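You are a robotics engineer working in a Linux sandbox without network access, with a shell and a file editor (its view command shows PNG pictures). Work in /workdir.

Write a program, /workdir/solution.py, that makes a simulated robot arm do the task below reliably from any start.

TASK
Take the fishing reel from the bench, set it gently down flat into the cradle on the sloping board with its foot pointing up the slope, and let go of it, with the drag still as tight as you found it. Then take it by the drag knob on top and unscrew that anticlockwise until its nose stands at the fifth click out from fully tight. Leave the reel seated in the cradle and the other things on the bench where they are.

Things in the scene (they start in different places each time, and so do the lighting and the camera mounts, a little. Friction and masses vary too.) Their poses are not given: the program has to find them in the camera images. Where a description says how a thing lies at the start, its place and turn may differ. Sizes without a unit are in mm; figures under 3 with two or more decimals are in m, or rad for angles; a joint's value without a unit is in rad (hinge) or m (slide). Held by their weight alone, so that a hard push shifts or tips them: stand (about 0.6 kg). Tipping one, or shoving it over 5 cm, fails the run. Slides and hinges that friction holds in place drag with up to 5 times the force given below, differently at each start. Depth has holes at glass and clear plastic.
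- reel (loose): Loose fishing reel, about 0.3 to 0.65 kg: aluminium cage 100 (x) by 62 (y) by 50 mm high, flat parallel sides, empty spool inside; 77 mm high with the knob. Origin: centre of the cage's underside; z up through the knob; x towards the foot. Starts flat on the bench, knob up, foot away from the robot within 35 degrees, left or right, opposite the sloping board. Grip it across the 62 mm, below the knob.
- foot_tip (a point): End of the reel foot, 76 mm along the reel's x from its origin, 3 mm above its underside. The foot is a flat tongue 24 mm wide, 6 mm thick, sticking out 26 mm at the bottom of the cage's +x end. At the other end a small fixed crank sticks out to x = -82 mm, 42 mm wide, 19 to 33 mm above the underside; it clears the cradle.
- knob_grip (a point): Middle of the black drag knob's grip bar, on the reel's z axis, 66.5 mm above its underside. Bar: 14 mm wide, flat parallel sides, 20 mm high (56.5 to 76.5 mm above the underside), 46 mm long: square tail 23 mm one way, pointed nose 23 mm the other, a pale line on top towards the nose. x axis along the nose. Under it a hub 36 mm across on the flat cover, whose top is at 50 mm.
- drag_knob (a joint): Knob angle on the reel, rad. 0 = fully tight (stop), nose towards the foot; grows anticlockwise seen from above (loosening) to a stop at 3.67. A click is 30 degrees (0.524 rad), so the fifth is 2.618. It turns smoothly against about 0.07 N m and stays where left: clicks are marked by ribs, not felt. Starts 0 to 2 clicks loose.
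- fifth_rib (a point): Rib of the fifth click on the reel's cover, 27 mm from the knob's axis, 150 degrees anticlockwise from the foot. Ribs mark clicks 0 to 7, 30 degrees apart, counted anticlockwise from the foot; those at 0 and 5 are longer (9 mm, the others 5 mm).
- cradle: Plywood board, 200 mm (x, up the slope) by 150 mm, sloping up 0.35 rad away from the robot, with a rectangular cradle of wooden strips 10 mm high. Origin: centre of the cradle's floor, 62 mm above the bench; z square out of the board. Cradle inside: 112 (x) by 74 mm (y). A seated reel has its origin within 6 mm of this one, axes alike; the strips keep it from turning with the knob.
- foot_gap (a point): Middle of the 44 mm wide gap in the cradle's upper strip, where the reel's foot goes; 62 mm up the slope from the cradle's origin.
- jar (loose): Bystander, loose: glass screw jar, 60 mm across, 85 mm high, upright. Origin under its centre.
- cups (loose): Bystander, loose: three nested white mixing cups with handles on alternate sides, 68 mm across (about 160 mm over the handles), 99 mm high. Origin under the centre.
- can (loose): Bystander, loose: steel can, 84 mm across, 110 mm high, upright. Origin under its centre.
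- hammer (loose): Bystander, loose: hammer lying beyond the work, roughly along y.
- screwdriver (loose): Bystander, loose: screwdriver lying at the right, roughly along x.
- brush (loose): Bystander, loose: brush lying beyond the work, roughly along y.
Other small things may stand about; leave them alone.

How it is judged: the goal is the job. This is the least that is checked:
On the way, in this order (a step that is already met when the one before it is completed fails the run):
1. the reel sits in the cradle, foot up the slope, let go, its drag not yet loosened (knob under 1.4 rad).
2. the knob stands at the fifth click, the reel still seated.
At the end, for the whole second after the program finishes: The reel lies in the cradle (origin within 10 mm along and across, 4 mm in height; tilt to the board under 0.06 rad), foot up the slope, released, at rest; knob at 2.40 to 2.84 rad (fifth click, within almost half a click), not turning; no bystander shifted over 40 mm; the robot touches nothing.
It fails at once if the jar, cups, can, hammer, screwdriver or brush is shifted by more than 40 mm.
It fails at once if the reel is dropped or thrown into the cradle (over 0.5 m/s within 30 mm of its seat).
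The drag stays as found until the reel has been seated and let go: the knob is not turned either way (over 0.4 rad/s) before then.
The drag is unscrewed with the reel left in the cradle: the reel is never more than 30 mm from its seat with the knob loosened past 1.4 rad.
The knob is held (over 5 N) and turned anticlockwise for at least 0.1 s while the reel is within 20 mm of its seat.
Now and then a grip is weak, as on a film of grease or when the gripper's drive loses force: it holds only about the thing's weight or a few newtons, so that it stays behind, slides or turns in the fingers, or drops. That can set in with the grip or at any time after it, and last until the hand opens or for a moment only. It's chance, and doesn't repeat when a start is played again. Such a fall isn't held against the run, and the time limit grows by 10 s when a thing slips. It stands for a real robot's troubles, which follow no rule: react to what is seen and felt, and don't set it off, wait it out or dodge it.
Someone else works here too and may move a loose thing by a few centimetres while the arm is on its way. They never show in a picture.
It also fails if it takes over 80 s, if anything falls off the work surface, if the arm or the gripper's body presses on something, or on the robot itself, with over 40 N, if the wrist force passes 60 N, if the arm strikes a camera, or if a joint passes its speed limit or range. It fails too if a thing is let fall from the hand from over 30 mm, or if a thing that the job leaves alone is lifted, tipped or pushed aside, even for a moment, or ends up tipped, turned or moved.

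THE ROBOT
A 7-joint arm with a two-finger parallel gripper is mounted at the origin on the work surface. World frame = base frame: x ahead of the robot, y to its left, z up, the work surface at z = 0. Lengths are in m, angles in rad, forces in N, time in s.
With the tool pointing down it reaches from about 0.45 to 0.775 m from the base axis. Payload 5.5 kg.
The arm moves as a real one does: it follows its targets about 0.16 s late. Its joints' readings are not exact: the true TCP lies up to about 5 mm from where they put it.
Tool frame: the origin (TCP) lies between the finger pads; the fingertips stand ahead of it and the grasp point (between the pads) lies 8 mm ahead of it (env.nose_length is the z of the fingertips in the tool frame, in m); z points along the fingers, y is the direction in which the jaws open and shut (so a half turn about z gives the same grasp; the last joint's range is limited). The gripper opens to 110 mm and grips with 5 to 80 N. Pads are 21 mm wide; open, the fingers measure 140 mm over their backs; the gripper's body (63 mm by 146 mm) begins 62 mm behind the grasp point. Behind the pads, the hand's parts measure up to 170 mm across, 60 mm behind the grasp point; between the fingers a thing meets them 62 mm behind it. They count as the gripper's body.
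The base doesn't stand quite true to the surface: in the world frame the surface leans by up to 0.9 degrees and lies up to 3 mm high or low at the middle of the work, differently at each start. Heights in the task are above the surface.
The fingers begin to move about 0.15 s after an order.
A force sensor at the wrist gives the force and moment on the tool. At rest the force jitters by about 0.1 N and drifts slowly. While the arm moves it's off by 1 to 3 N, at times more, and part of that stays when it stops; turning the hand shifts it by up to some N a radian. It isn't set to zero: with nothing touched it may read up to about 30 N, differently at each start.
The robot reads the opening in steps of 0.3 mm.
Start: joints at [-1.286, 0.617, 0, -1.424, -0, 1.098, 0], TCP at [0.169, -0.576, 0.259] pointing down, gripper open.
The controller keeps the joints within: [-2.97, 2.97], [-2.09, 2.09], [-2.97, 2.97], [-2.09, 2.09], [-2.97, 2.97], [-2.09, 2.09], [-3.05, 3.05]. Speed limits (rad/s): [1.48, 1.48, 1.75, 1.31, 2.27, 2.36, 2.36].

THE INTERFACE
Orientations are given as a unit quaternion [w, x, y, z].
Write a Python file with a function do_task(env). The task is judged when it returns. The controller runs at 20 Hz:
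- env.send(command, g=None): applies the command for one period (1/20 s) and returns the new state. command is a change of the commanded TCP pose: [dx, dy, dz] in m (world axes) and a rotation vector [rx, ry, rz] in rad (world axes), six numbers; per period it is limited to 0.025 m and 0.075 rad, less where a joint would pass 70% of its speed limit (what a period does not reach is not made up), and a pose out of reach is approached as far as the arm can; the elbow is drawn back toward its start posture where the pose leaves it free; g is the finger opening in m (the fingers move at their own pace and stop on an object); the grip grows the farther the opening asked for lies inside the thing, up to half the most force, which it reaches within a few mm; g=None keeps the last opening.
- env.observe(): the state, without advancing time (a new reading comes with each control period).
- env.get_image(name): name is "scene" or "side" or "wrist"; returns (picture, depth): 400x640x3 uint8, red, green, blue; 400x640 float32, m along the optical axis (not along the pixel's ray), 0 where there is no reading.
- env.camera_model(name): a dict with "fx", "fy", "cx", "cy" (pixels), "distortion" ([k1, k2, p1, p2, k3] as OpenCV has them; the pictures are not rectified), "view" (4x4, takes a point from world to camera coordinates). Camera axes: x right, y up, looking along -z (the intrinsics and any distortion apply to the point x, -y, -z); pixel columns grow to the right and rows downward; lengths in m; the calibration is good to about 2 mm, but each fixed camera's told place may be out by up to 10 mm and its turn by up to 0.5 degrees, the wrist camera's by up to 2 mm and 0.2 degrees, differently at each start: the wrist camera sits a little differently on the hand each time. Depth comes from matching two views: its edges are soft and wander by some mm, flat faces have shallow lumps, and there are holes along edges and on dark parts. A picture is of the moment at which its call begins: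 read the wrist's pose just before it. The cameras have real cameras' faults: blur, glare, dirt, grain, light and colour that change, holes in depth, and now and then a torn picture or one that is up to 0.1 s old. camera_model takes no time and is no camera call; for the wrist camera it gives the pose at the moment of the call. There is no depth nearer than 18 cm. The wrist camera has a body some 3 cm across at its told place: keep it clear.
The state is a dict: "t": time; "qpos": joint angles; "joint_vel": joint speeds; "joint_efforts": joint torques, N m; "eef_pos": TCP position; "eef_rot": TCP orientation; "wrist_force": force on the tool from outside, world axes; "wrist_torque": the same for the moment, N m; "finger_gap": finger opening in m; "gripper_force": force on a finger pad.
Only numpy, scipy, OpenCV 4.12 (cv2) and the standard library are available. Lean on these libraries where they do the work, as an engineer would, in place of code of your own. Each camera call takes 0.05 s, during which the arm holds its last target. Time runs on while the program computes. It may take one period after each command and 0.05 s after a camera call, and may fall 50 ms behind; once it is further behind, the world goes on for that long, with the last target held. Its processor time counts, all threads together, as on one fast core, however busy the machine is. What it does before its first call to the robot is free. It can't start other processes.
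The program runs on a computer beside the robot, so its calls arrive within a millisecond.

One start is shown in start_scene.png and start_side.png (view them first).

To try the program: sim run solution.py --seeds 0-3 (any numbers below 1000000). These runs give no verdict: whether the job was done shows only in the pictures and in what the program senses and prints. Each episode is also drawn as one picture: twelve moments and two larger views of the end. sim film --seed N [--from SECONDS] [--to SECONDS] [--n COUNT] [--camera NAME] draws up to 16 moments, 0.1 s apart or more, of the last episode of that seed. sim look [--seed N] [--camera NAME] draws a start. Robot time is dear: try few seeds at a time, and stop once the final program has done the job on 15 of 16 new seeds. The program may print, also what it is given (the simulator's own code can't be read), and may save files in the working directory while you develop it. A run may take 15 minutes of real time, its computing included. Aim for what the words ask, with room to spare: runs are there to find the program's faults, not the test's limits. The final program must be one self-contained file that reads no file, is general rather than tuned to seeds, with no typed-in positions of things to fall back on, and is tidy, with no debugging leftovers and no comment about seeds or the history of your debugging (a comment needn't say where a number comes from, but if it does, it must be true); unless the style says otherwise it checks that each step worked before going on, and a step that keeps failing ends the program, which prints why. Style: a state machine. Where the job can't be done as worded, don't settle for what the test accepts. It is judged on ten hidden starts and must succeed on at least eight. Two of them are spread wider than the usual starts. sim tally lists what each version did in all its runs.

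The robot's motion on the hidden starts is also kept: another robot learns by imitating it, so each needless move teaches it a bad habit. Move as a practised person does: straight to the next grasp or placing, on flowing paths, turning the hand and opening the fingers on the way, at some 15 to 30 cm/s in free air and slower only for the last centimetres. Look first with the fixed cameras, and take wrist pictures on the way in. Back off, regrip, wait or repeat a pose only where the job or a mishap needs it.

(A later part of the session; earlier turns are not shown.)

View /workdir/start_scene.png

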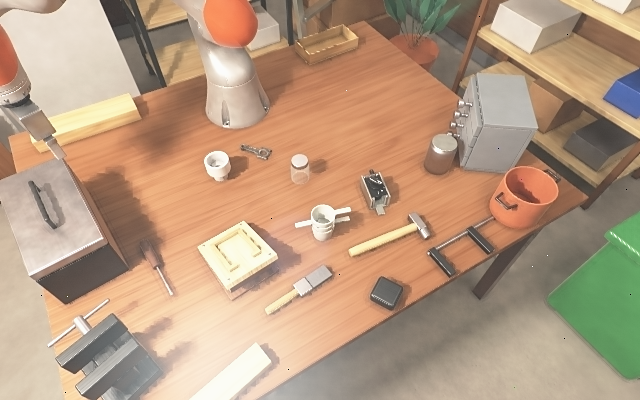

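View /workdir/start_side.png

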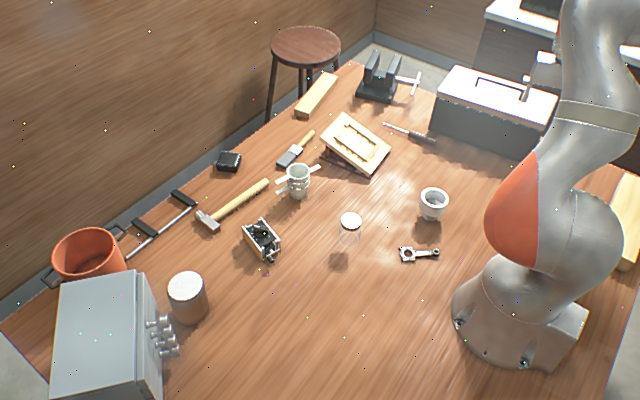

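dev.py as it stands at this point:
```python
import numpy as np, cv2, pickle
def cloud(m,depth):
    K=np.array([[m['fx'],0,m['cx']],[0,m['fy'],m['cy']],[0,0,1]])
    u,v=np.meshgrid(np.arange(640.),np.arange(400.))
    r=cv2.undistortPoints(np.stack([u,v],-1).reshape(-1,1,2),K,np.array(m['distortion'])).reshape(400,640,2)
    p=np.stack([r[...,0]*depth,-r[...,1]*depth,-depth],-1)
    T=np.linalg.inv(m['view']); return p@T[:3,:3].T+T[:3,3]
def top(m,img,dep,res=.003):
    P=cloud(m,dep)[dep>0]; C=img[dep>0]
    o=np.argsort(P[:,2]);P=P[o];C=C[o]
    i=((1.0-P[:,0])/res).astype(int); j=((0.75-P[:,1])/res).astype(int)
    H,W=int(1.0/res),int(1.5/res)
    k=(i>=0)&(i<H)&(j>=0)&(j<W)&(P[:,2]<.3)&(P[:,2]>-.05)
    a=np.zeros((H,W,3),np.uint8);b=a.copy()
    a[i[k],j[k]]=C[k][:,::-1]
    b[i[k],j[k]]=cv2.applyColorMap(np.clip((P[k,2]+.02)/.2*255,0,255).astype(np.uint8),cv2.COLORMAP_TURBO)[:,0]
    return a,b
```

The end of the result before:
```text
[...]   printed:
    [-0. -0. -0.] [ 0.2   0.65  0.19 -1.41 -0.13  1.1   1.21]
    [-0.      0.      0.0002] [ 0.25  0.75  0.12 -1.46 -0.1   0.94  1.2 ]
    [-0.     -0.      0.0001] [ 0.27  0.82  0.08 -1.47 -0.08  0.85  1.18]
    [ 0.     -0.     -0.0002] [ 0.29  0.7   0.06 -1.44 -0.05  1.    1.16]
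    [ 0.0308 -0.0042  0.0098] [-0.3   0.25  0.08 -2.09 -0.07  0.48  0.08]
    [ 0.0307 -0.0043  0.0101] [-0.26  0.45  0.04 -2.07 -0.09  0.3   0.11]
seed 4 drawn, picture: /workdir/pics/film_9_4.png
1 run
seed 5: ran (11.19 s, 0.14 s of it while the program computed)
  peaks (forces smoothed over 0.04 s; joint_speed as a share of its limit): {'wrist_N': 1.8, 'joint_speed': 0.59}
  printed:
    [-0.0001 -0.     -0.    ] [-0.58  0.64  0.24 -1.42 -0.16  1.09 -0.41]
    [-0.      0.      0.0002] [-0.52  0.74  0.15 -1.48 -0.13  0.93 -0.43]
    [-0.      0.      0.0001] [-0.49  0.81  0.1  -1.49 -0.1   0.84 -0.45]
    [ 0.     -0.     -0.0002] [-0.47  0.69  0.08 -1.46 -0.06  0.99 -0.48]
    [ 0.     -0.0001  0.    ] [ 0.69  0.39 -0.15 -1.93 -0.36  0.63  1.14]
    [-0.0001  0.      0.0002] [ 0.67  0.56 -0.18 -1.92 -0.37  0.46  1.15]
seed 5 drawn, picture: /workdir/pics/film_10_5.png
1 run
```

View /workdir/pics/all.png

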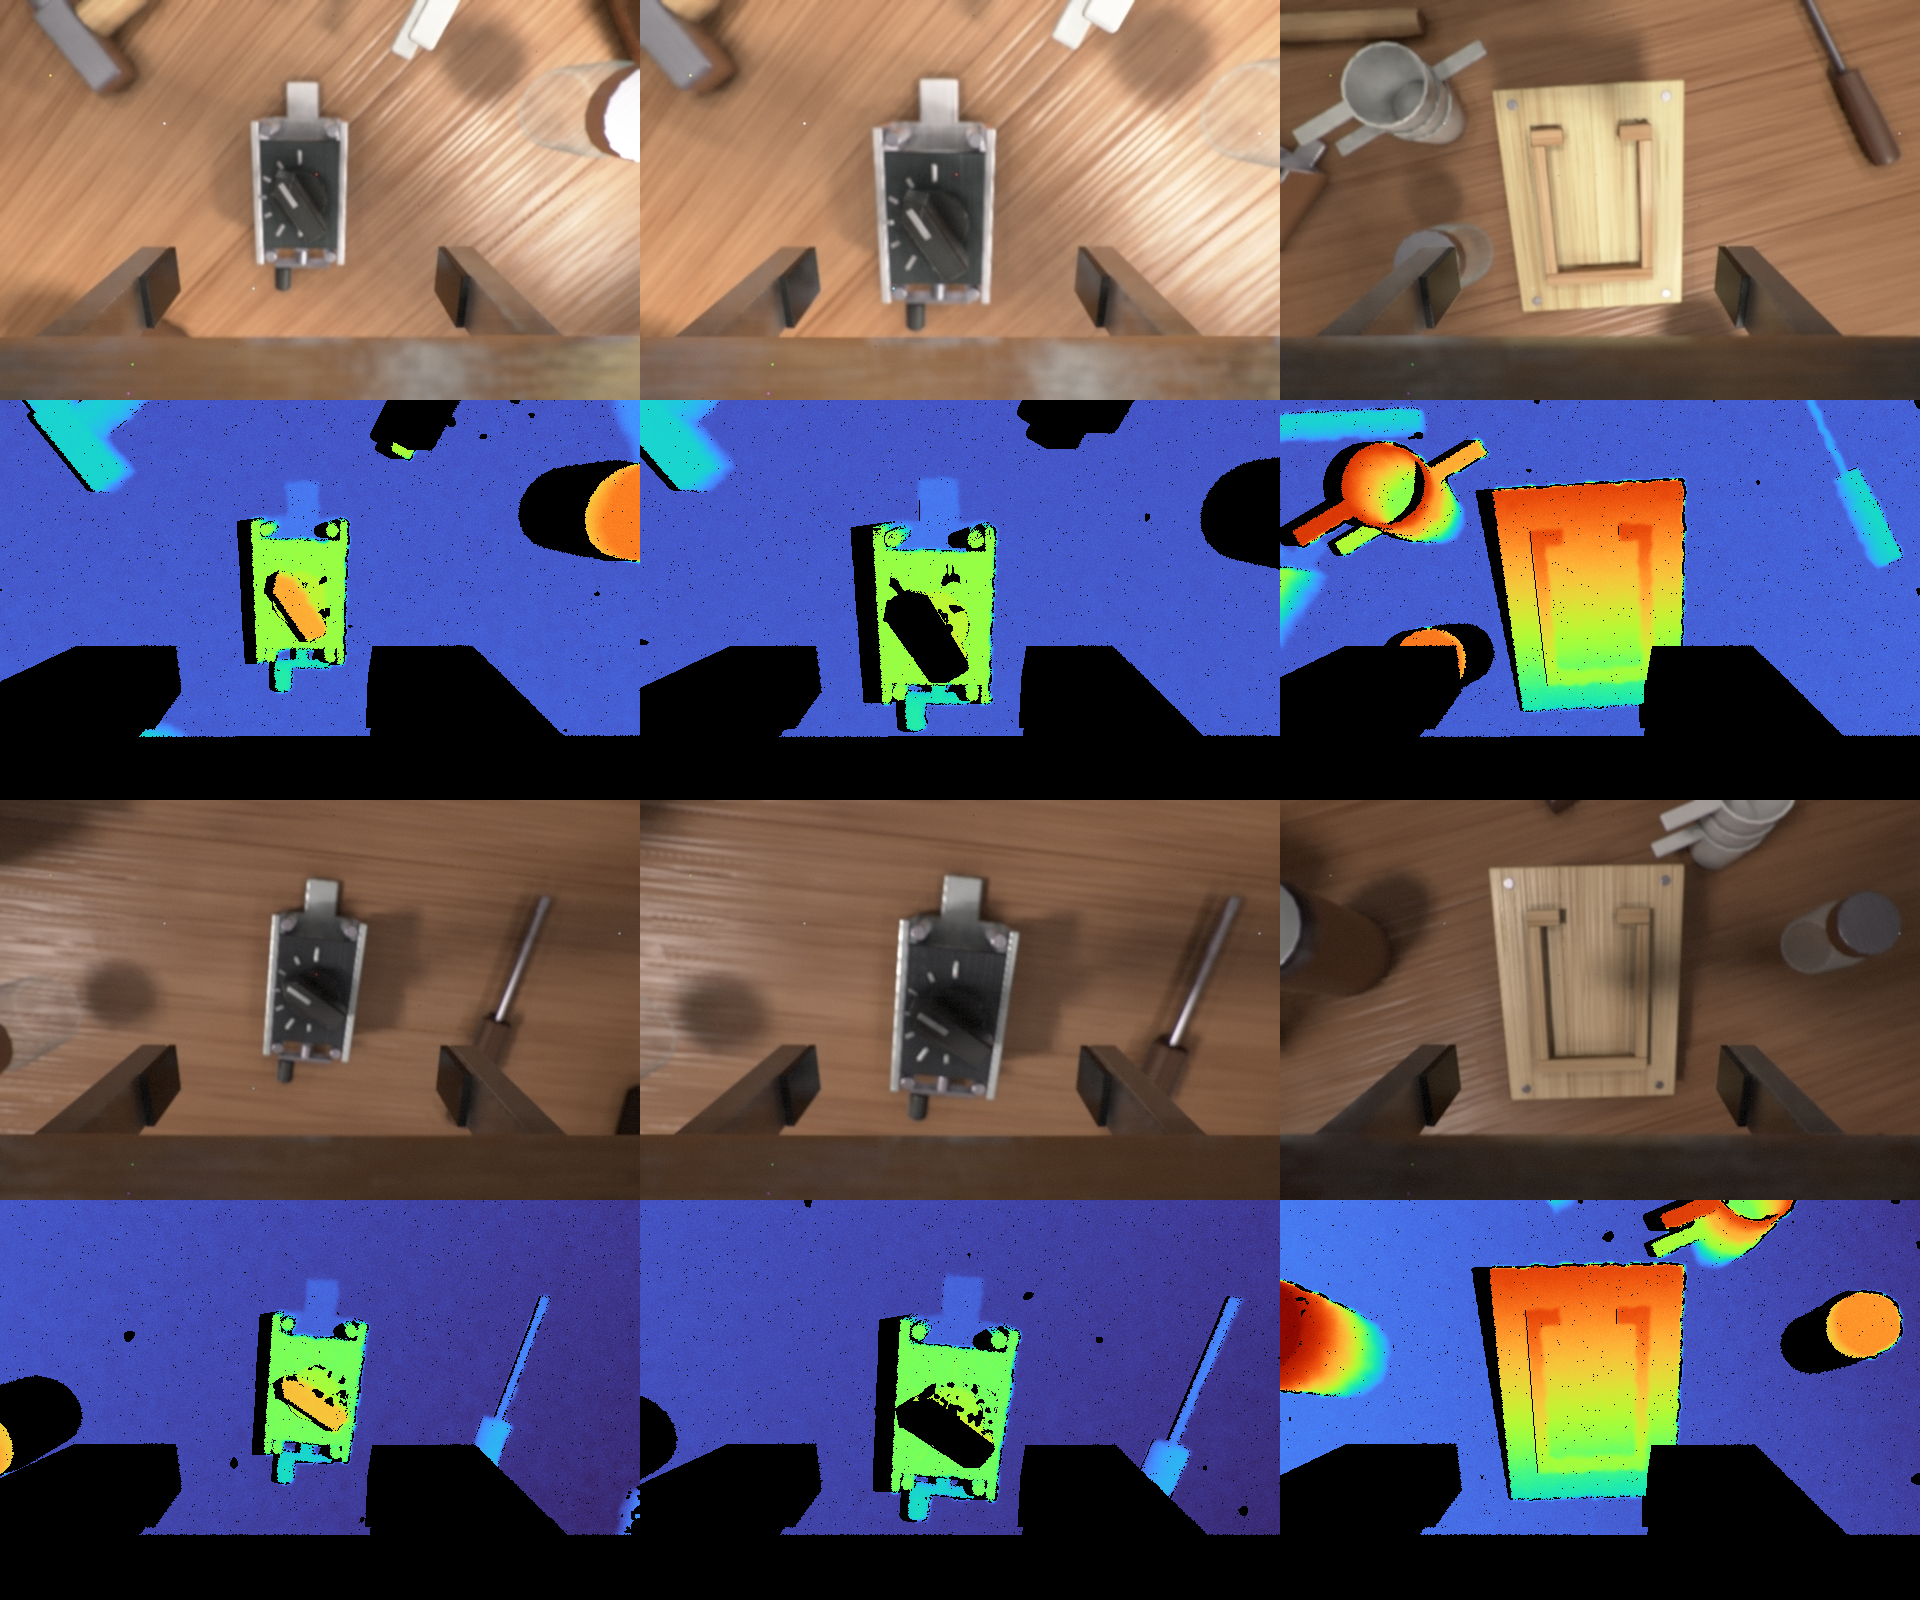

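```bash
cd /workdir; cat > t2.py <<'E'
from dev import *
from scipy.spatial.transform import Rotation as Rot
def rect(m,img,o,R,half,res):
    g=np.arange(half,-half,-res);X,Y=np.meshgrid(g,g,indexing='ij')
    P=o+X[...,None]*R[:,0]+Y[...,None]*R[:,1];c=(P@m['view'][:3,:3].T+m['view'][:3,3])*[1,-1,-1]
    K=np.array([[m['fx'],0,m['cx']],[0,m['fy'],m['cy']],[0,0,1]])
    uv=cv2.projectPoints(c.reshape(-1,3),np.zeros(3),np.zeros(3),K,m['distortion'])[0].reshape(len(g),len(g),2).astype(np.float32)
    return cv2.remap(img,uv,None,cv2.INTER_LINEAR)
def grid(a,step):
    a=np.ascontiguousarray(a[:800,:800])
    for k in range(400%step,800,step):a[k,::4]=(0,255,0) if k!=400 else (0,0,255);a[::4,k]=(0,255,0) if k!=400 else (0,0,255)
    return a
for s in (4,5):
  r,b,out,log=pickle.load(open(f'data/ex{s}.pkl','rb'))
  for i in (0,2,3,1):
    st,m,(img,dep)=out[i];P=cloud(m,dep);Q=P[(dep>0)&(np.hypot(P[...,0]-r[1],P[...,1]-r[2])<.075)]
    t=Q[abs(Q[:,2]-.05)<.007];(cx,cy),(w,h),a=cv2.minAreaRect(t[:,:2].astype(np.float32));a=np.radians(a if w>h else a-90)
    print(s,i,np.round([cx,cy,w,h,a,np.median(t[:,2]),np.median(Q[Q[:,2]<.005,2]),np.median(Q[Q[:,2]>.065,2])],4))
  o=np.array([cx,cy,np.median(t[:,2])]);R=Rot.from_euler('z',a).as_matrix()
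  col=lambda z:cv2.applyColorMap(np.clip(z*255,0,255).astype(np.uint8),cv2.COLORMAP_TURBO)*(dep>0)[...,None].astype(np.uint8)
  A=np.hstack([grid(rect(m,x,o,R,.1,.00025),40) for x in (img[...,::-1],col(P[...,2]/.09))])
  st,m,(img,dep)=out[4];P=cloud(m,dep);R=Rot.from_euler('ZY',[b[3],-.35]).as_matrix();o=np.array([b[1],b[2],.062]);n=R[:,2]
  Q=P[(dep>0)&(np.linalg.norm(P-o,axis=2)<.135)]
  for t in (.012,.005,.003,.002):
    q=Q[abs((Q-o)@n)<t];o=q.mean(0);n=np.linalg.svd(q-o,full_matrices=False)[2][2];n*=np.sign(n[2])
  yaw=np.arctan2(-n[1],-n[0]);R=Rot.from_euler('ZY',[yaw,-np.arccos(n[2])]).as_matrix()
  c,wh,a=cv2.minAreaRect(((q-o)@R)[:,:2].astype(np.float32));o=o+R[:,:2]@c;print(o,yaw,np.arccos(n[2]),wh,a,b, np.linalg.norm(o+n*.343-[0,0,.36]))
  R=R@Rot.from_euler('z',(a+45)%90-45,degrees=True).as_matrix()
  B=np.hstack([grid(rect(m,x,o,R,.125,.0003125),32) for x in (img[...,::-1],col(((P-o)@n+.005)/.02))])
  if s==4:cv2.imwrite('pics/all.png',np.vstack([A,B]))
  F=np.array([np.r_[l[1]['wrist_force'],l[1]['wrist_torque']] for l in log]);print((F-F[0])[::14].round(2))
E
python3 t2.py 2>/dev/null
```

View /workdir/pics/all.png

```text
4 0 [ 0.5845  0.199   0.0627  0.1014 -0.8037  0.0532  0.0034  0.0795]
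4 2 [ 0.5836  0.2001  0.064   0.1059 -0.7983  0.0531  0.0032  0.0655]
4 3 [ 0.5839  0.1994  0.0628  0.104  -0.8102  0.053   0.0033  0.0793]
4 1 [ 0.5844  0.199   0.0627  0.1035 -0.8139  0.0531  0.0033  0.0794]
[ 0.49681467 -0.11883399  0.0661187 ] -0.20066685651726898 0.34560333492577955 (0.19834661483764648, 0.1489216685295105) 0.5027670860290527 (0.019694324235635493, 0.49, -0.12000000000000005, np.float64(-0.24999999999999956), np.float64(0.03196464061966716)) 0.39577238780223084
[[ 0.    0.    0.    0.    0.    0.  ]
 [ 0.01 -0.04 -0.24 -0.04 -0.    0.01]
 [-0.02 -0.61 -0.06 -0.04  0.    0.  ]
 [ 0.45 -0.55 -0.59 -0.05 -0.02  0.01]
 [ 0.81 -0.24  0.04 -0.01 -0.04  0.01]
 [ 1.52 -1.26  0.22 -0.04 -0.06  0.02]
 [ 2.61 -0.44 -0.2  -0.01 -0.07  0.  ]
 [ 2.37 -1.67  1.95 -0.04 -0.06  0.02]
 [ 1.66 -0.89  0.36 -0.05 -0.06  0.02]
 [ 1.79 -1.35 -0.76 -0.03 -0.05  0.03]
 [ 1.82 -0.56  0.65 -0.04 -0.04  0.02]
 [ 3.02 -0.04 -0.02  0.05 -0.11  0.04]
 [ 2.97 -0.05  0.07  0.05  0.13  0.02]
 [ 3.55 -3.28  0.4  -0.01  0.32 -0.03]
 [ 3.1  -1.09  0.68  0.07  0.36  0.02]]
5 0 [ 0.557  -0.2433  0.062   0.098  -0.0065  0.049  -0.0007  0.0751]
5 2 [ 0.5552 -0.2435  0.062   0.1009 -0.0018  0.0484 -0.0013  0.0659]
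5 3 [ 0.5557 -0.2436  0.0625  0.1005 -0.0064  0.0487 -0.0011  0.0746]
5 1 [ 0.5556 -0.2434  0.062   0.0998 -0.0054  0.0486 -0.0011  0.0747]
[0.51807147 0.20681597 0.06577127] -0.21961542875202597 0.3469096556031452 (0.14793932437896729, 0.19790194928646088) 86.76634216308594 (0.019746789157412407, 0.525, 0.19999999999999996, np.float64(-0.2999999999999996), np.float64(0.03090238111189187)) 0.4670673210212125
[[ 0.    0.    0.    0.    0.    0.  ]
 [-2.49  0.16  1.47 -0.02  0.06 -0.06]
 [-2.02 -1.98 -0.14 -0.08  0.13 -0.26]
 [-2.95 -3.97  0.16 -0.17  0.17 -0.49]
 [-2.28 -4.18 -0.14 -0.21  0.2  -0.51]
 [-2.67 -4.53 -1.93 -0.22  0.2  -0.54]
 [-1.81 -4.65  0.02 -0.26  0.18 -0.54]
 [-2.2  -3.55 -2.56 -0.22  0.19 -0.54]
 [-1.79 -4.21 -0.04 -0.19  0.2  -0.5 ]
 [-3.02 -5.23 -0.71 -0.22  0.24 -0.53]
 [-2.13 -2.89 -0.61 -0.    0.54 -0.58]
 [-3.9  -1.32 -1.84  0.26  0.81 -0.6 ]
 [-4.75 -2.16 -1.35  0.25  0.81 -0.62]
 [-3.96 -2.19 -2.29  0.25  0.84 -0.62]]
```

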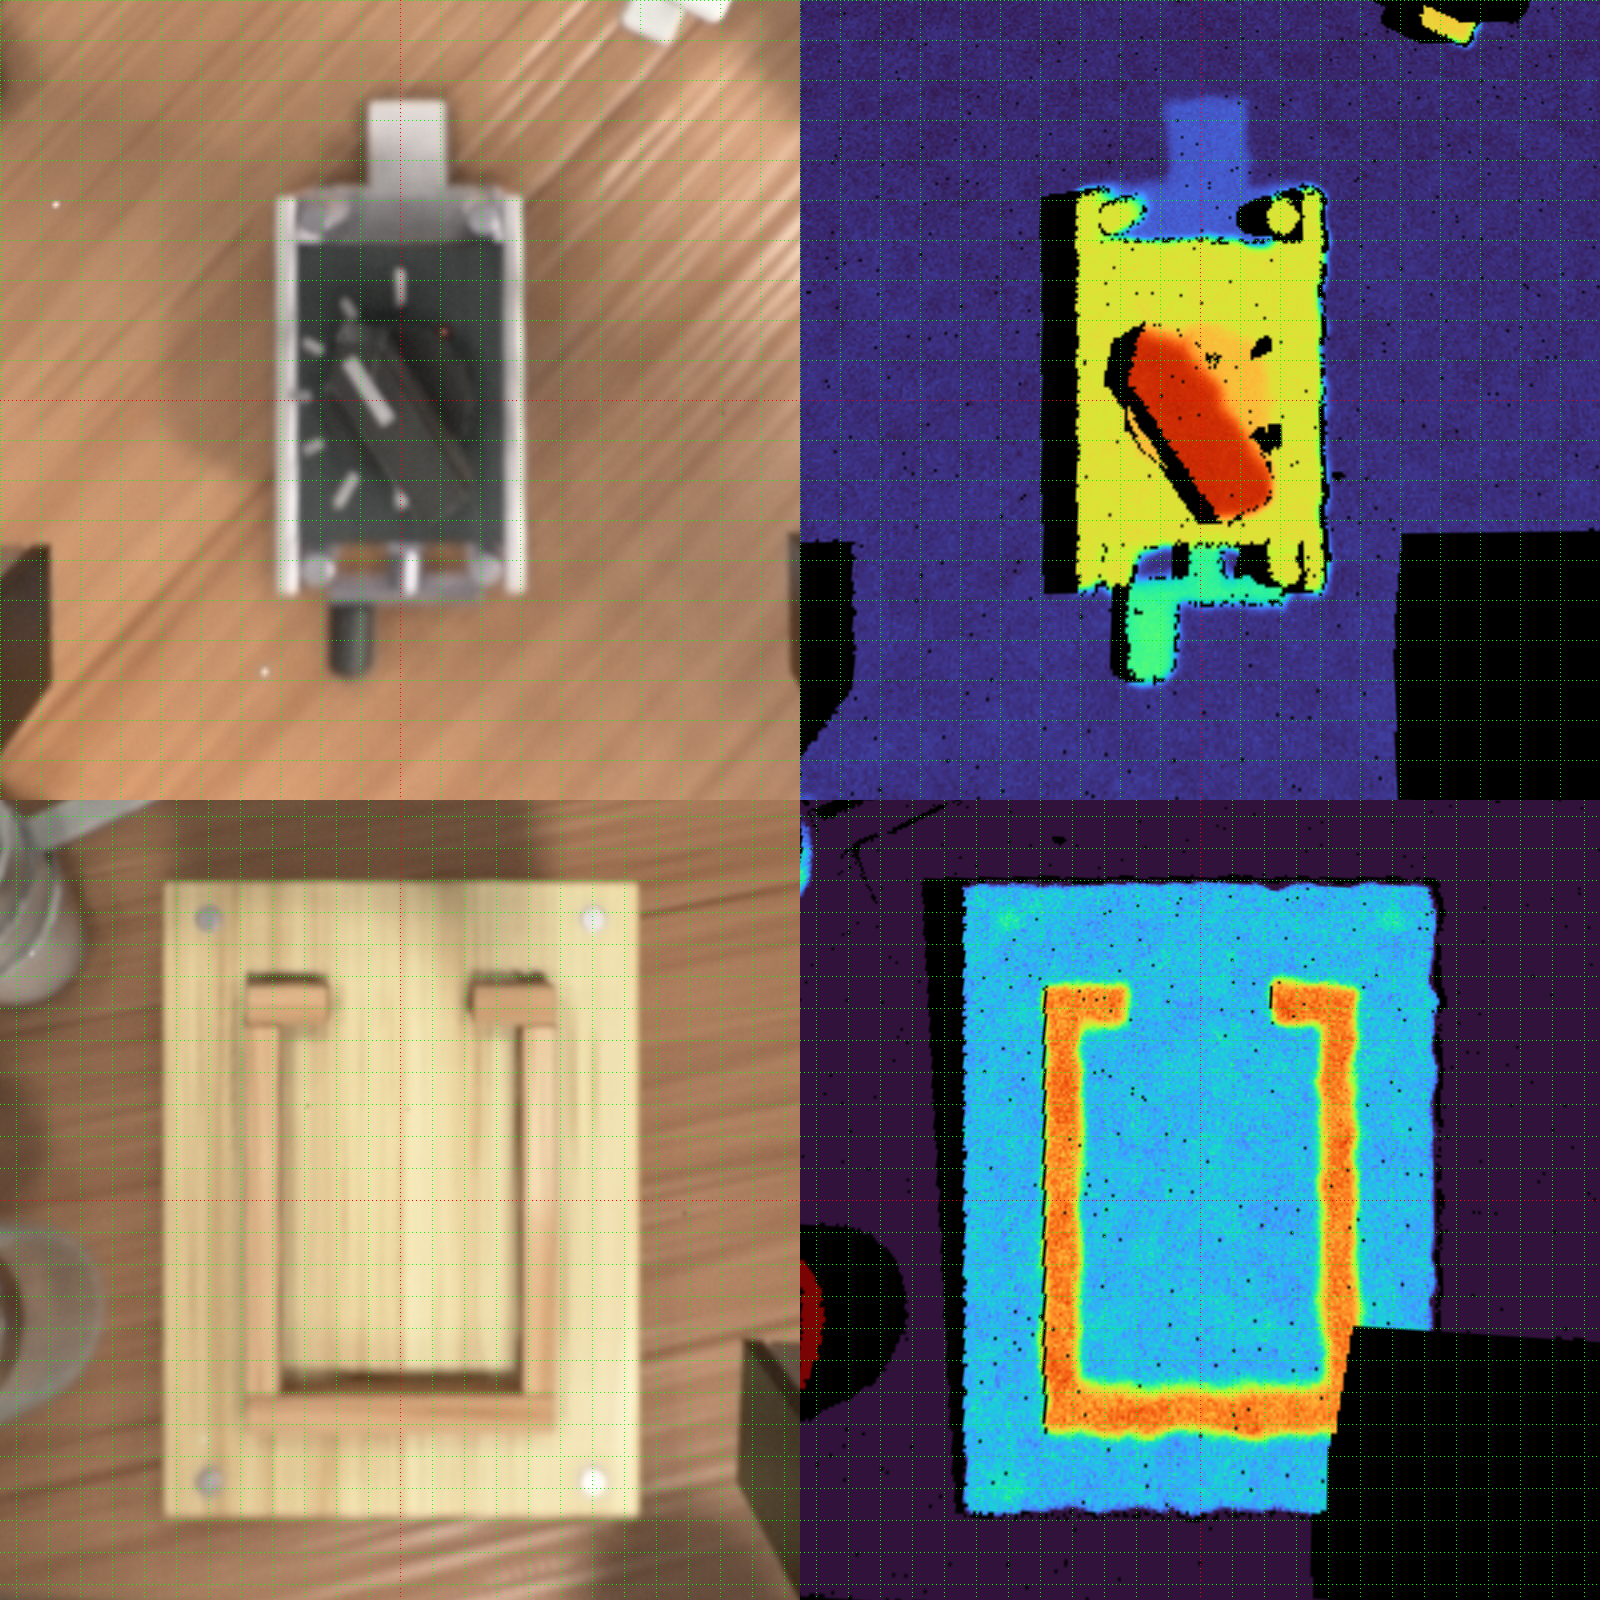

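```bash
cd /workdir; cat > ex2.py <<'E'
import numpy as np,pickle
from scipy.spatial.transform import Rotation as Rot
def do_task(env):
    s=env.observe();cur=[s['eef_pos'],Rot.from_quat(s['eef_rot'],scalar_first=True)];out=[];log=[]
    def snap():out.append((env.observe(),env.camera_model('wrist'),env.get_image('wrist')))
    def go(p,R,g=None,v=.2,pr=0,wait=7,mid=()):
        d=p-cur[0];w=(R*cur[1].inv()).as_rotvec();n=int(max(np.linalg.norm(d)/v,np.linalg.norm(w)/.7,.5)*20)
        u=np.linspace(0,1,n+1);u=np.diff(3*u*u-2*u**3);s0=env.observe();c=cur[0].copy()
        if pr:print('--')
        for i,k in enumerate(list(u)+[0]*wait):
            s=env.send(np.r_[d*k,w*k],g);log.append((np.r_[d*k,w*k],s));c=c+d*k
            if i in [int(n*m) for m in mid]:snap()
            if pr and i%pr==0:print(round(s['t'],2),(Rb.inv().apply(s['eef_pos']-pb)*1e3).round(1),(Rb.inv().apply(c-pb)*1e3).round(1)[2],Rb.inv().apply(s['wrist_force']-s0['wrist_force']).round(1),Rb.inv().apply(s['wrist_torque']-s0['wrist_torque']).round(2),round(s['finger_gap']*1e3,1),round(s['gripper_force'],1))
        cur[:]=p,R;snap()
    D=Rot.from_euler('y',np.pi);Z=lambda a:Rot.from_euler('z',a)
    Rr=Z(-.005);Rb=Rot.from_euler('ZYZ',[-.2196,-.347,-.0564])
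    pr=np.array([.5556,-.2434,-.0012]);pb=np.array([.518,.2068,.0657])
    B=lambda z:pb+Rb.apply([0,0,z])
    go(pr+[0,0,.25],Rr*D,wait=0);go(pr+[0,0,.045],Rr*D,.09,mid=(.3,.5,.7));go(pr+[0,0,.045],Rr*D,.054,pr=1)
    go(pr+[0,0,.19],Rr*D,wait=0);go(B(.135),Rb*D,mid=(.6,.75,.9));go(B(.06),Rb*D,mid=(.3,));go(B(.0435),Rb*D,v=.01,pr=2)
    go(B(.0435),Rb*D,.08,pr=2);go(B(.08),Rb*Z(1.0)*D);go(B(.08),Rb*Z(1.0)*D,.006,pr=2,wait=14);go(B(.08),Rb*Z(2.62)*D,pr=3)
    go(B(.08),Rb*Z(2.62)*D,.06);go(B(.17),Rb*Z(2.62)*D,.09)
    pickle.dump((out,log),open('/workdir/data/ex2.pkl','wb'))
E
sim run ex2.py --seeds 5
python3 -c "
from dev import *
from scipy.optimize import nnls
out,log=pickle.load(open('data/ex2.pkl','rb'));print(len(out))
ims=[o[2][0][...,::-1] for o in out]
def dp(i):
    dep=out[i][2][1];z=cloud(out[i][1],dep)[...,2];c=cv2.applyColorMap(np.clip((z+.01)/.13*255,0,255).astype(np.uint8),cv2.COLORMAP_TURBO);c[dep==0]=0;return c
l=[ims[i] for i in (2,5,8,10,13,15,16,17,19)]+[dp(8),dp(10),dp(19)]
cv2.imwrite('pics/all.png',np.vstack([np.hstack(l[i:i+3]) for i in (0,3,6,9)]))
log=pickle.load(open('data/ex5.pkl','rb'))[3]
c=np.cumsum([l[0][:3] for l in log],0);m=np.array([l[1]['eef_pos'] for l in log]);m-=m[0]
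N=10;A=np.stack([c[N-k:len(c)-k].ravel() for k in range(N)],1);w=nnls(A,m[N:].ravel())[0];print(w.round(3),abs(A@w-m[N:].ravel()).max())
"
```

View /workdir/pics/all.png

```text
seed 5: ran (21.35 s)
  peaks (forces smoothed over 0.04 s; joint_speed as a share of its limit): {'wrist_N': 44.44, 'joint_speed': 0.59}
  printed:
    --
    4.2 [ 143.4 -423.8  -66.4] -66.4 [-0.1  0.2  0.1] [ 0.01  0.01 -0.01] 89.9 0.0
    4.25 [ 143.4 -423.8  -66.4] -66.4 [-0.3  0.4  0.2] [ 0.01  0.02 -0.01] 89.9 0.0
    4.3 [ 143.4 -423.8  -66.4] -66.4 [-0.2  0.2  0.2] [ 0.    0.   -0.03] 89.9 0.0
    4.35 [ 143.4 -423.8  -66.4] -66.4 [-0.1  0.2 -0. ] [-0.01 -0.01  0.  ] 80.8 0.0
    4.4 [ 143.4 -423.8  -66.4] -66.4 [0.2 0.3 0.1] [ 0.   -0.01 -0.02] 65.4 0.0
    4.45 [ 143.4 -423.8  -66.4] -66.4 [0.4 0.3 0.7] [ 0.1   0.01 -0.03] 61.8 39.9
    4.5 [ 143.4 -423.8  -66.4] -66.4 [0.4 0.3 0.7] [ 0.11  0.03 -0.04] 61.8 39.9
    4.55 [ 143.4 -423.8  -66.4] -66.4 [0.5 0.3 0.6] [ 0.1   0.01 -0.04] 61.8 39.9
    4.6 [ 143.4 -423.8  -66.4] -66.4 [0.2 0.3 0.7] [ 0.11  0.02 -0.06] 61.8 39.9
    4.65 [ 143.4 -423.8  -66.4] -66.4 [0.2 0.2 0.4] [ 0.12  0.01 -0.06] 61.8 39.9
    4.7 [ 143.4 -423.8  -66.4] -66.4 [0.2 0.1 0.8] [ 0.1   0.   -0.04] 61.8 39.9
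    4.75 [ 143.4 -423.8  -66.4] -66.4 [0.2 0.1 0.5] [ 0.08 -0.01 -0.04] 61.8 39.9
    4.8 [ 143.4 -423.8  -66.4] -66.4 [0.1 0.3 0.1] [ 0.1   0.01 -0.06] 61.8 39.9
    4.85 [ 143.4 -423.8  -66.4] -66.4 [0.2 0.3 0.2] [ 0.09 -0.01 -0.06] 61.8 39.9
    4.9 [ 143.4 -423.8  -66.4] -66.4 [0.3 0.4 0.3] [ 0.11 -0.01 -0.06] 61.8 39.9
    4.95 [ 143.4 -423.8  -66.4] -66.4 [0.1 0.6 0.2] [ 0.11 -0.01 -0.07] 61.8 39.9
    5.0 [ 143.4 -423.8  -66.4] -66.4 [0.2 0.4 0.2] [ 0.12 -0.03 -0.06] 61.8 39.9
    --
    9.65 [-0.2 -0.1 60. ] 60.0 [-0.1  0.1  0.2] [ 0.01 -0.01  0.  ] 61.8 39.9
    9.75 [-0.2 -0.1 59.9] 59.6 [-0.5  0.  -0. ] [ 0.01 -0.02 -0.01] 61.8 39.9
    9.85 [-0.2 -0.1 59.6] 58.9 [-0.2  0.3  0.3] [ 0.03 -0.01 -0.01] 61.8 39.9
    9.95 [-0.1 -0.1 59.1] 58.0 [-0.2  0.2 -0. ] [0.03 0.   0.01] 61.8 39.9
    10.05 [-0.2 -0.1 58.3] 56.8 [-0.3  0.4  0. ] [ 0.02 -0.02  0.01] 61.8 39.9
    10.15 [-0.2 -0.1 57.2] 55.5 [-0.3  0.4 -0.2] [ 0.02 -0.01  0.  ] 61.8 39.9
    10.25 [-0.2 -0.1 56. ] 54.0 [-0.4  0.  -0.2] [0.02 0.01 0.  ] 61.8 39.9
    10.35 [-0.1 -0.2 54.6] 52.5 [-0.5  0.4  0.1] [0.02 0.01 0.01] 61.8 39.9
    10.45 [-0.2 -0.1 53.2] 51.0 [-0.7  0.7  0. ] [0.03 0.03 0.  ] 61.8 39.9
    10.55 [-0.2 -0.1 51.6] 49.5 [-0.5  0.4 -0. ] [ 0.01  0.01 -0.01] 61.8 39.9
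    10.65 [-0.2 -0.1 50.1] 48.0 [-0.7  0.4 -0.2] [ 0.   -0.01  0.  ] 61.8 39.9
    10.75 [-0.2 -0.1 48.7] 46.7 [-0.2  0.2  0.1] [ 0.02 -0.03  0.01] 61.8 39.9
    10.85 [-0.2 -0.1 47.3] 45.5 [-0.3  0.4  0.2] [-0.01 -0.    0.02] 61.8 39.9
    10.95 [-0.2 -0.1 46.1] 44.6 [-0.2  0.4 -0. ] [ 0.01  0.01 -0.01] 61.8 39.9
    11.05 [-0.1 -0.1 45.1] 43.9 [ 0.8 -1.  24. ] [-1.01  0.03  0.13] 61.8 39.7
    11.15 [ 0.2  0.1 44.7] 43.5 [ 2.3 -0.4 33. ] [-1.16 -0.28  0.18] 61.8 39.8
    11.25 [ 0.4  0.3 44.3] 43.5 [ 2.3 -1.5 43.5] [-1.59 -0.31  0.16] 61.8 39.9
    11.35 [ 0.5  0.4 44.2] 43.5 [ 2.9 -1.3 44.3] [-1.41 -0.26  0.27] 61.8 40.0
    11.45 [ 0.5  0.4 44.2] 43.5 [ 2.4 -1.3 48. ] [-1.55 -0.2   0.28] 61.8 40.0
    11.55 [ 0.6  0.4 44.2] 43.5 [ 4.2 -1.3 44.6] [-1.43 -0.47  0.35] 61.8 40.0
    --
    11.65 [ 0.6  0.4 44.2] 43.5 [ 0.7  0.1 -0.2] [-0.   -0.02  0.01] 61.8 40.0
    11.75 [ 0.6  0.4 44.2] 43.5 [ 0.1 -0.2 -0. ] [-0.01  0.01 -0.  ] 61.8 40.0
    11.85 [ 0.1  0.  43.6] 43.5 [ -2.9   1.3 -41.5] [ 1.48  0.2  -0.33] 76.5 0.0
    11.95 [-0.  -0.  43.5] 43.5 [ -3.1   1.3 -41.8] [ 1.48  0.22 -0.34] 79.5 0.0
    12.05 [-0.  -0.  43.5] 43.5 [ -2.8   1.5 -41.6] [ 1.47  0.2  -0.35] 79.8 0.0
    12.15 [-0.  -0.  43.5] 43.5 [ -2.9   1.5 -41.3] [ 1.48  0.2  -0.34] 80.1 0.0
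    12.25 [-0.  -0.  43.5] 43.5 [ -2.8   1.5 -41.7] [ 1.47  0.2  -0.33] 80.1 0.0
    12.35 [-0.  -0.  43.5] 43.5 [ -3.1   1.5 -41.9] [ 1.47  0.2  -0.33] 80.1 0.0
    12.45 [-0.  -0.  43.5] 43.5 [ -2.8   1.3 -41.8] [ 1.47  0.21 -0.33] 80.1 0.0
    --
    14.35 [-0. -0. 80.] 80.0 [-0.1  0.3 -0.2] [ 0.01 -0.01  0.01] 80.1 0.0
    14.45 [-0. -0. 80.] 80.0 [-0.3  0.  -0.1] [0.01 0.   0.02] 80.1 0.0
    14.55 [-0. -0. 80.] 80.0 [-0.   0.1  0.2] [ 0.02 -0.01  0.02] 54.0 0.0
    14.65 [ 0.1  0.  80. ] 80.0 [-1.4 -1.4  6.4] [-0.09  1.1   0.11] 18.0 13.9
    14.75 [-0.  0. 80.] 80.0 [-1.1 -0.  -1.9] [ 0.08  0.32 -0.04] 14.4 41.9
    14.85 [-0.1 -0.  80. ] 80.0 [-1.   0.2 -1.5] [ 0.1   0.26 -0.01] 14.4 42.0
    14.95 [-0.1 -0.  80. ] 80.0 [-0.7 -0.1 -1.6] [ 0.08  0.26 -0.  ] 14.4 42.0
    15.05 [-0.1 -0.  80. ] 80.0 [-1.  -0.1 -1.5] [ 0.1   0.26 -0.03] 14.4 42.0
    15.15 [-0.1 -0.  80. ] 80.0 [-1.   0.1 -1.6] [0.1  0.28 0.  ] 14.4 42.0
    15.25 [-0.1 -0.  80. ] 80.0 [-1.3 -0.1 -1.4] [ 0.09  0.28 -0.01] 14.4 42.0
    15.35 [-0.1 -0.  80. ] 80.0 [-1.2 -0.  -1.6] [ 0.09  0.28 -0.01] 14.4 42.0
    15.45 [-0.1 -0.  80. ] 80.0 [-1.1  0.  -1.9] [ 0.11  0.31 -0.04] 14.4 42.0
    --
    15.6 [-0.1 -0.  80. ] 80.0 [-0.3  0.3 -0.4] [ 0.   -0.    0.02] 14.4 42.0
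    15.75 [-0.1 -0.1 79.9] 80.0 [-0.6 -0.1 -0.5] [-0.01  0.04 -0.01] 14.4 41.9
    15.9 [-0.1 -0.1 79.9] 80.0 [-0.7 -0.6 -1.1] [-0.    0.06 -0.  ] 14.4 42.0
    16.05 [-0.2 -0.1 79.9] 80.0 [-0.2 -0.3 -1.8] [-0.08 -0.01 -0.01] 14.4 42.1
    16.2 [-0.2 -0.1 79.9] 80.0 [-0.6  1.5 -2.3] [ 0.36  0.13 -0.07] 14.1 43.2
    16.35 [-0.2 -0.1 79.9] 80.0 [ 0.9 -1.3 -1. ] [-0.2  -0.12 -0.18] 13.7 44.6
    16.5 [-0. -0. 80.] 80.0 [ 3.1 -0.6  3.8] [ 0.01 -0.52 -0.2 ] 13.7 46.0
    16.65 [-0.  0. 80.] 80.0 [ 2.2 -0.9  4.2] [ 0.03 -0.52 -0.16] 13.7 42.4
    16.8 [-0.  0. 80.] 80.0 [ 2.5 -1.2  5.4] [-0.02 -0.61 -0.14] 13.7 42.5
    16.95 [ 0.  0. 80.] 80.0 [ 3.8 -1.7  5.8] [-0.09 -0.68 -0.11] 13.7 43.2
    17.1 [ 0.   0.  80.1] 80.0 [ 5.  -1.6  6.9] [-0.13 -0.81 -0.06] 13.7 43.2
    17.25 [ 0.1 -0.  80.1] 80.0 [ 5.7 -1.7  8.9] [-0.19 -0.91 -0.03] 13.7 43.1
    17.4 [ 0.1 -0.  80.1] 80.0 [ 5.1 -1.9 10. ] [-0.26 -1.06  0.  ] 13.7 42.9
    17.55 [ 0.2 -0.  80.1] 80.0 [ 5.9 -2.7 10.9] [-0.32 -1.18  0.04] 13.7 42.6
    17.7 [ 0.2 -0.1 80.1] 80.0 [ 6.5 -3.2 12.3] [-0.52 -1.46  0.07] 13.7 42.2
    17.85 [ 0.2 -0.1 80.2] 80.0 [ 6.6 -3.  11.8] [-0.46 -1.44  0.09] 13.7 42.0
    18.0 [ 0.2 -0.1 80.2] 80.0 [ 7.  -2.5 11.4] [-0.45 -1.47  0.09] 13.7 43.4
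    18.15 [ 0.2 -0.1 80.1] 80.0 [ 6.8 -2.8 11.7] [-0.46 -1.45  0.09] 13.7 43.4
seed 5 drawn, picture: /workdir/pics/film_11_5.png
1 run
20
[0.027 0.113 0.353 0.219 0.098 0.153 0.    0.    0.    0.038] 0.0006227031156399443
```

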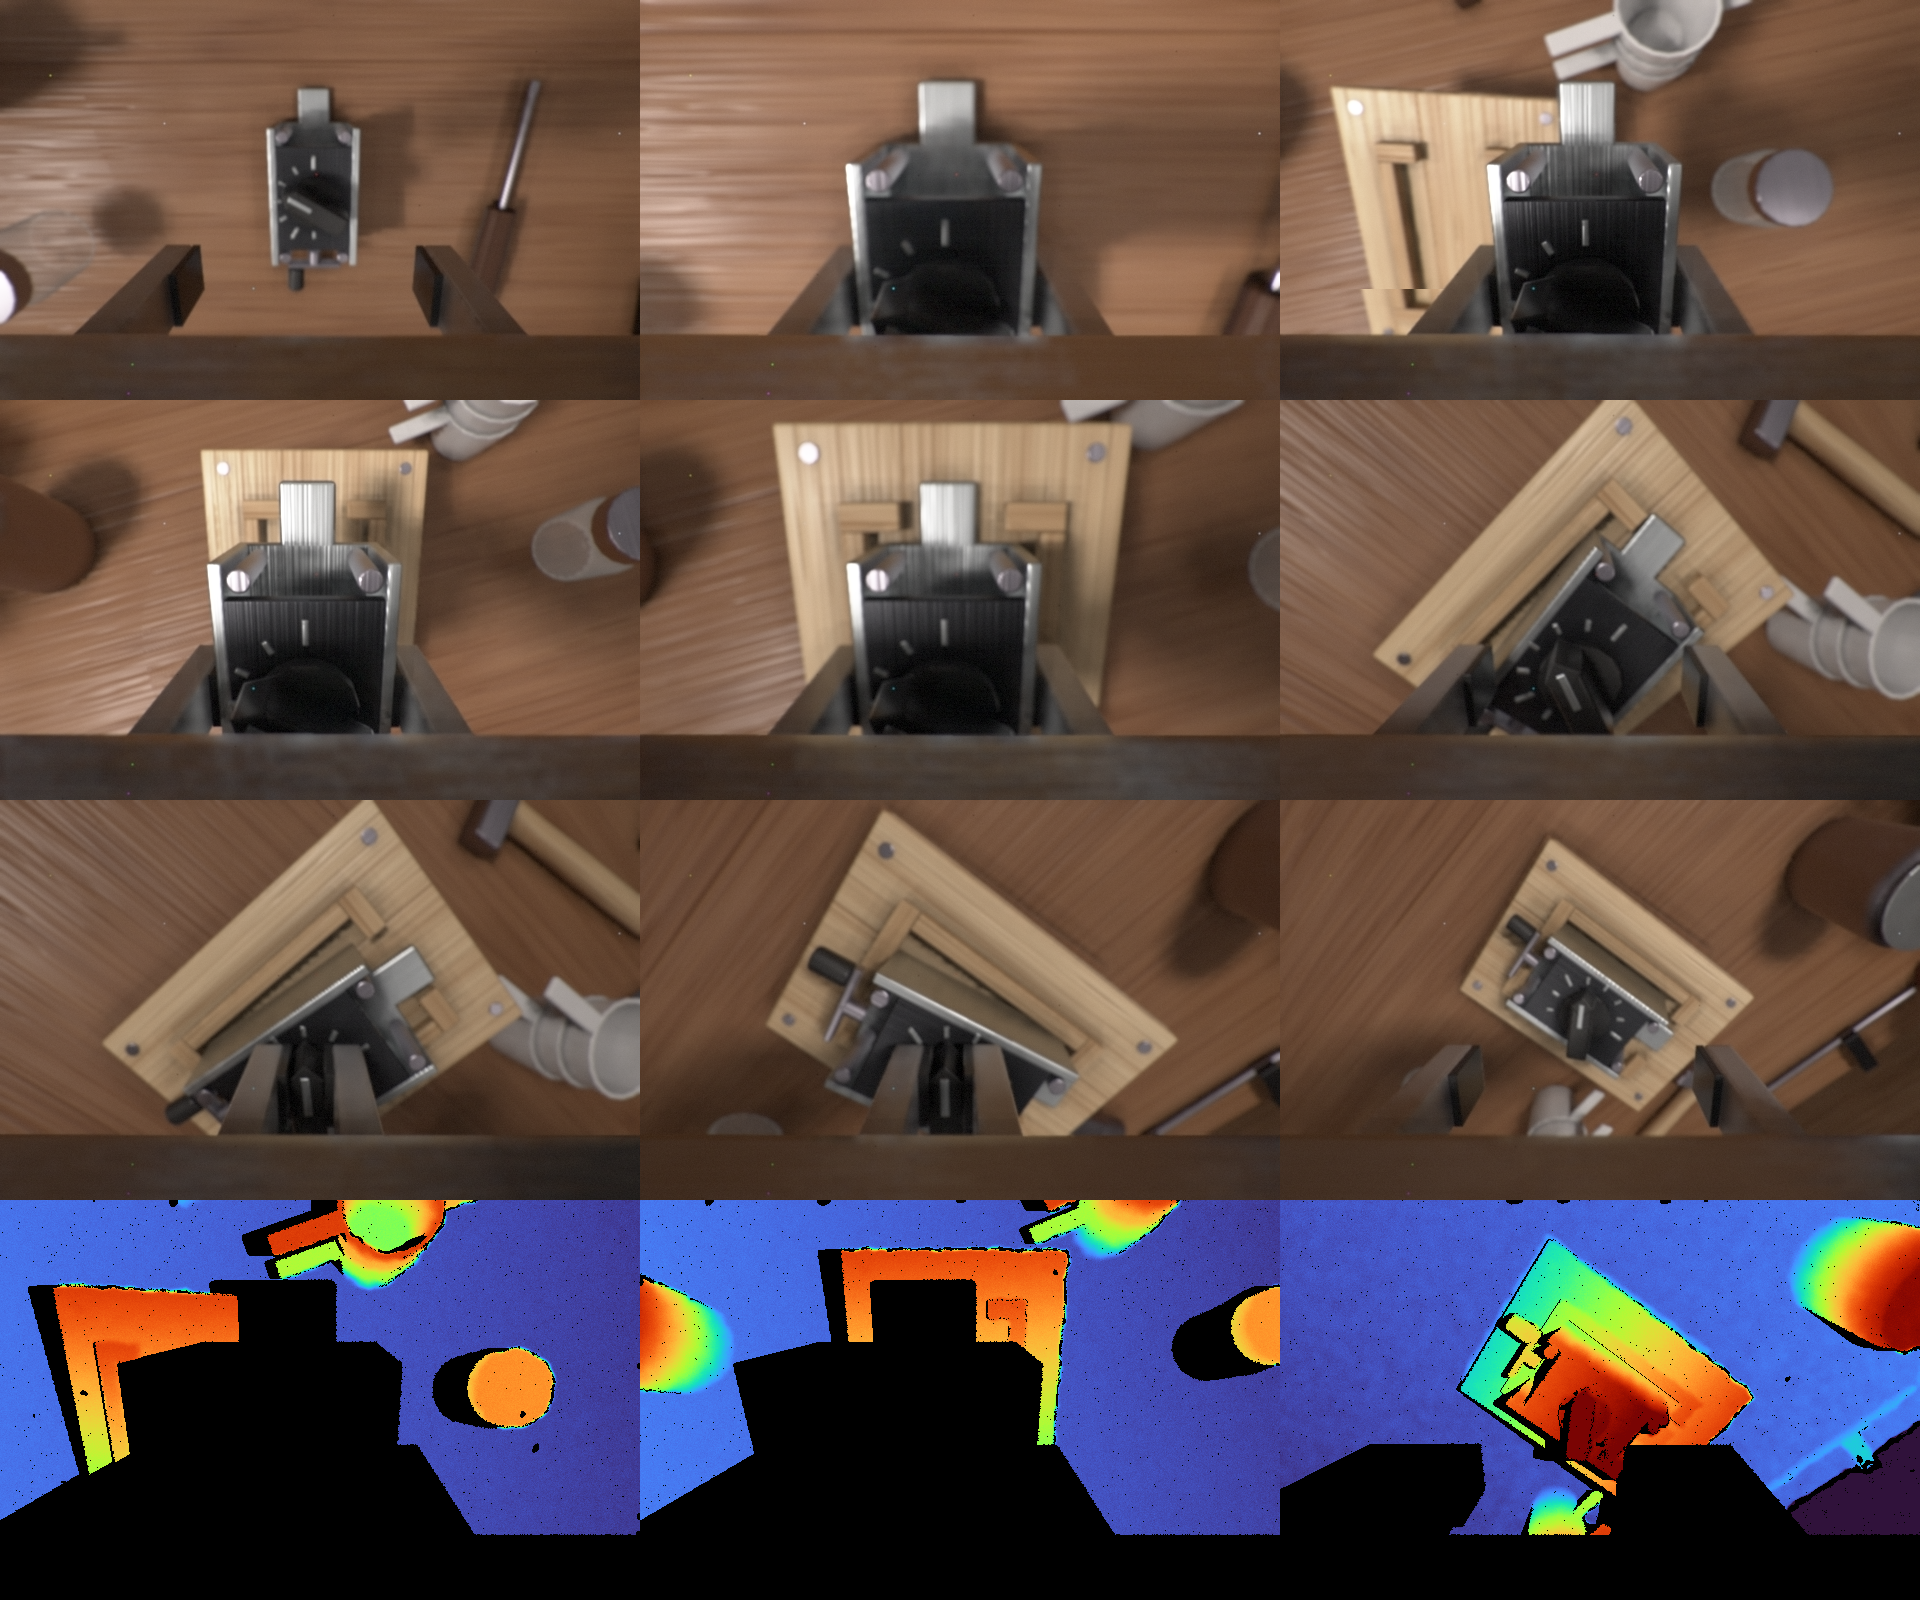

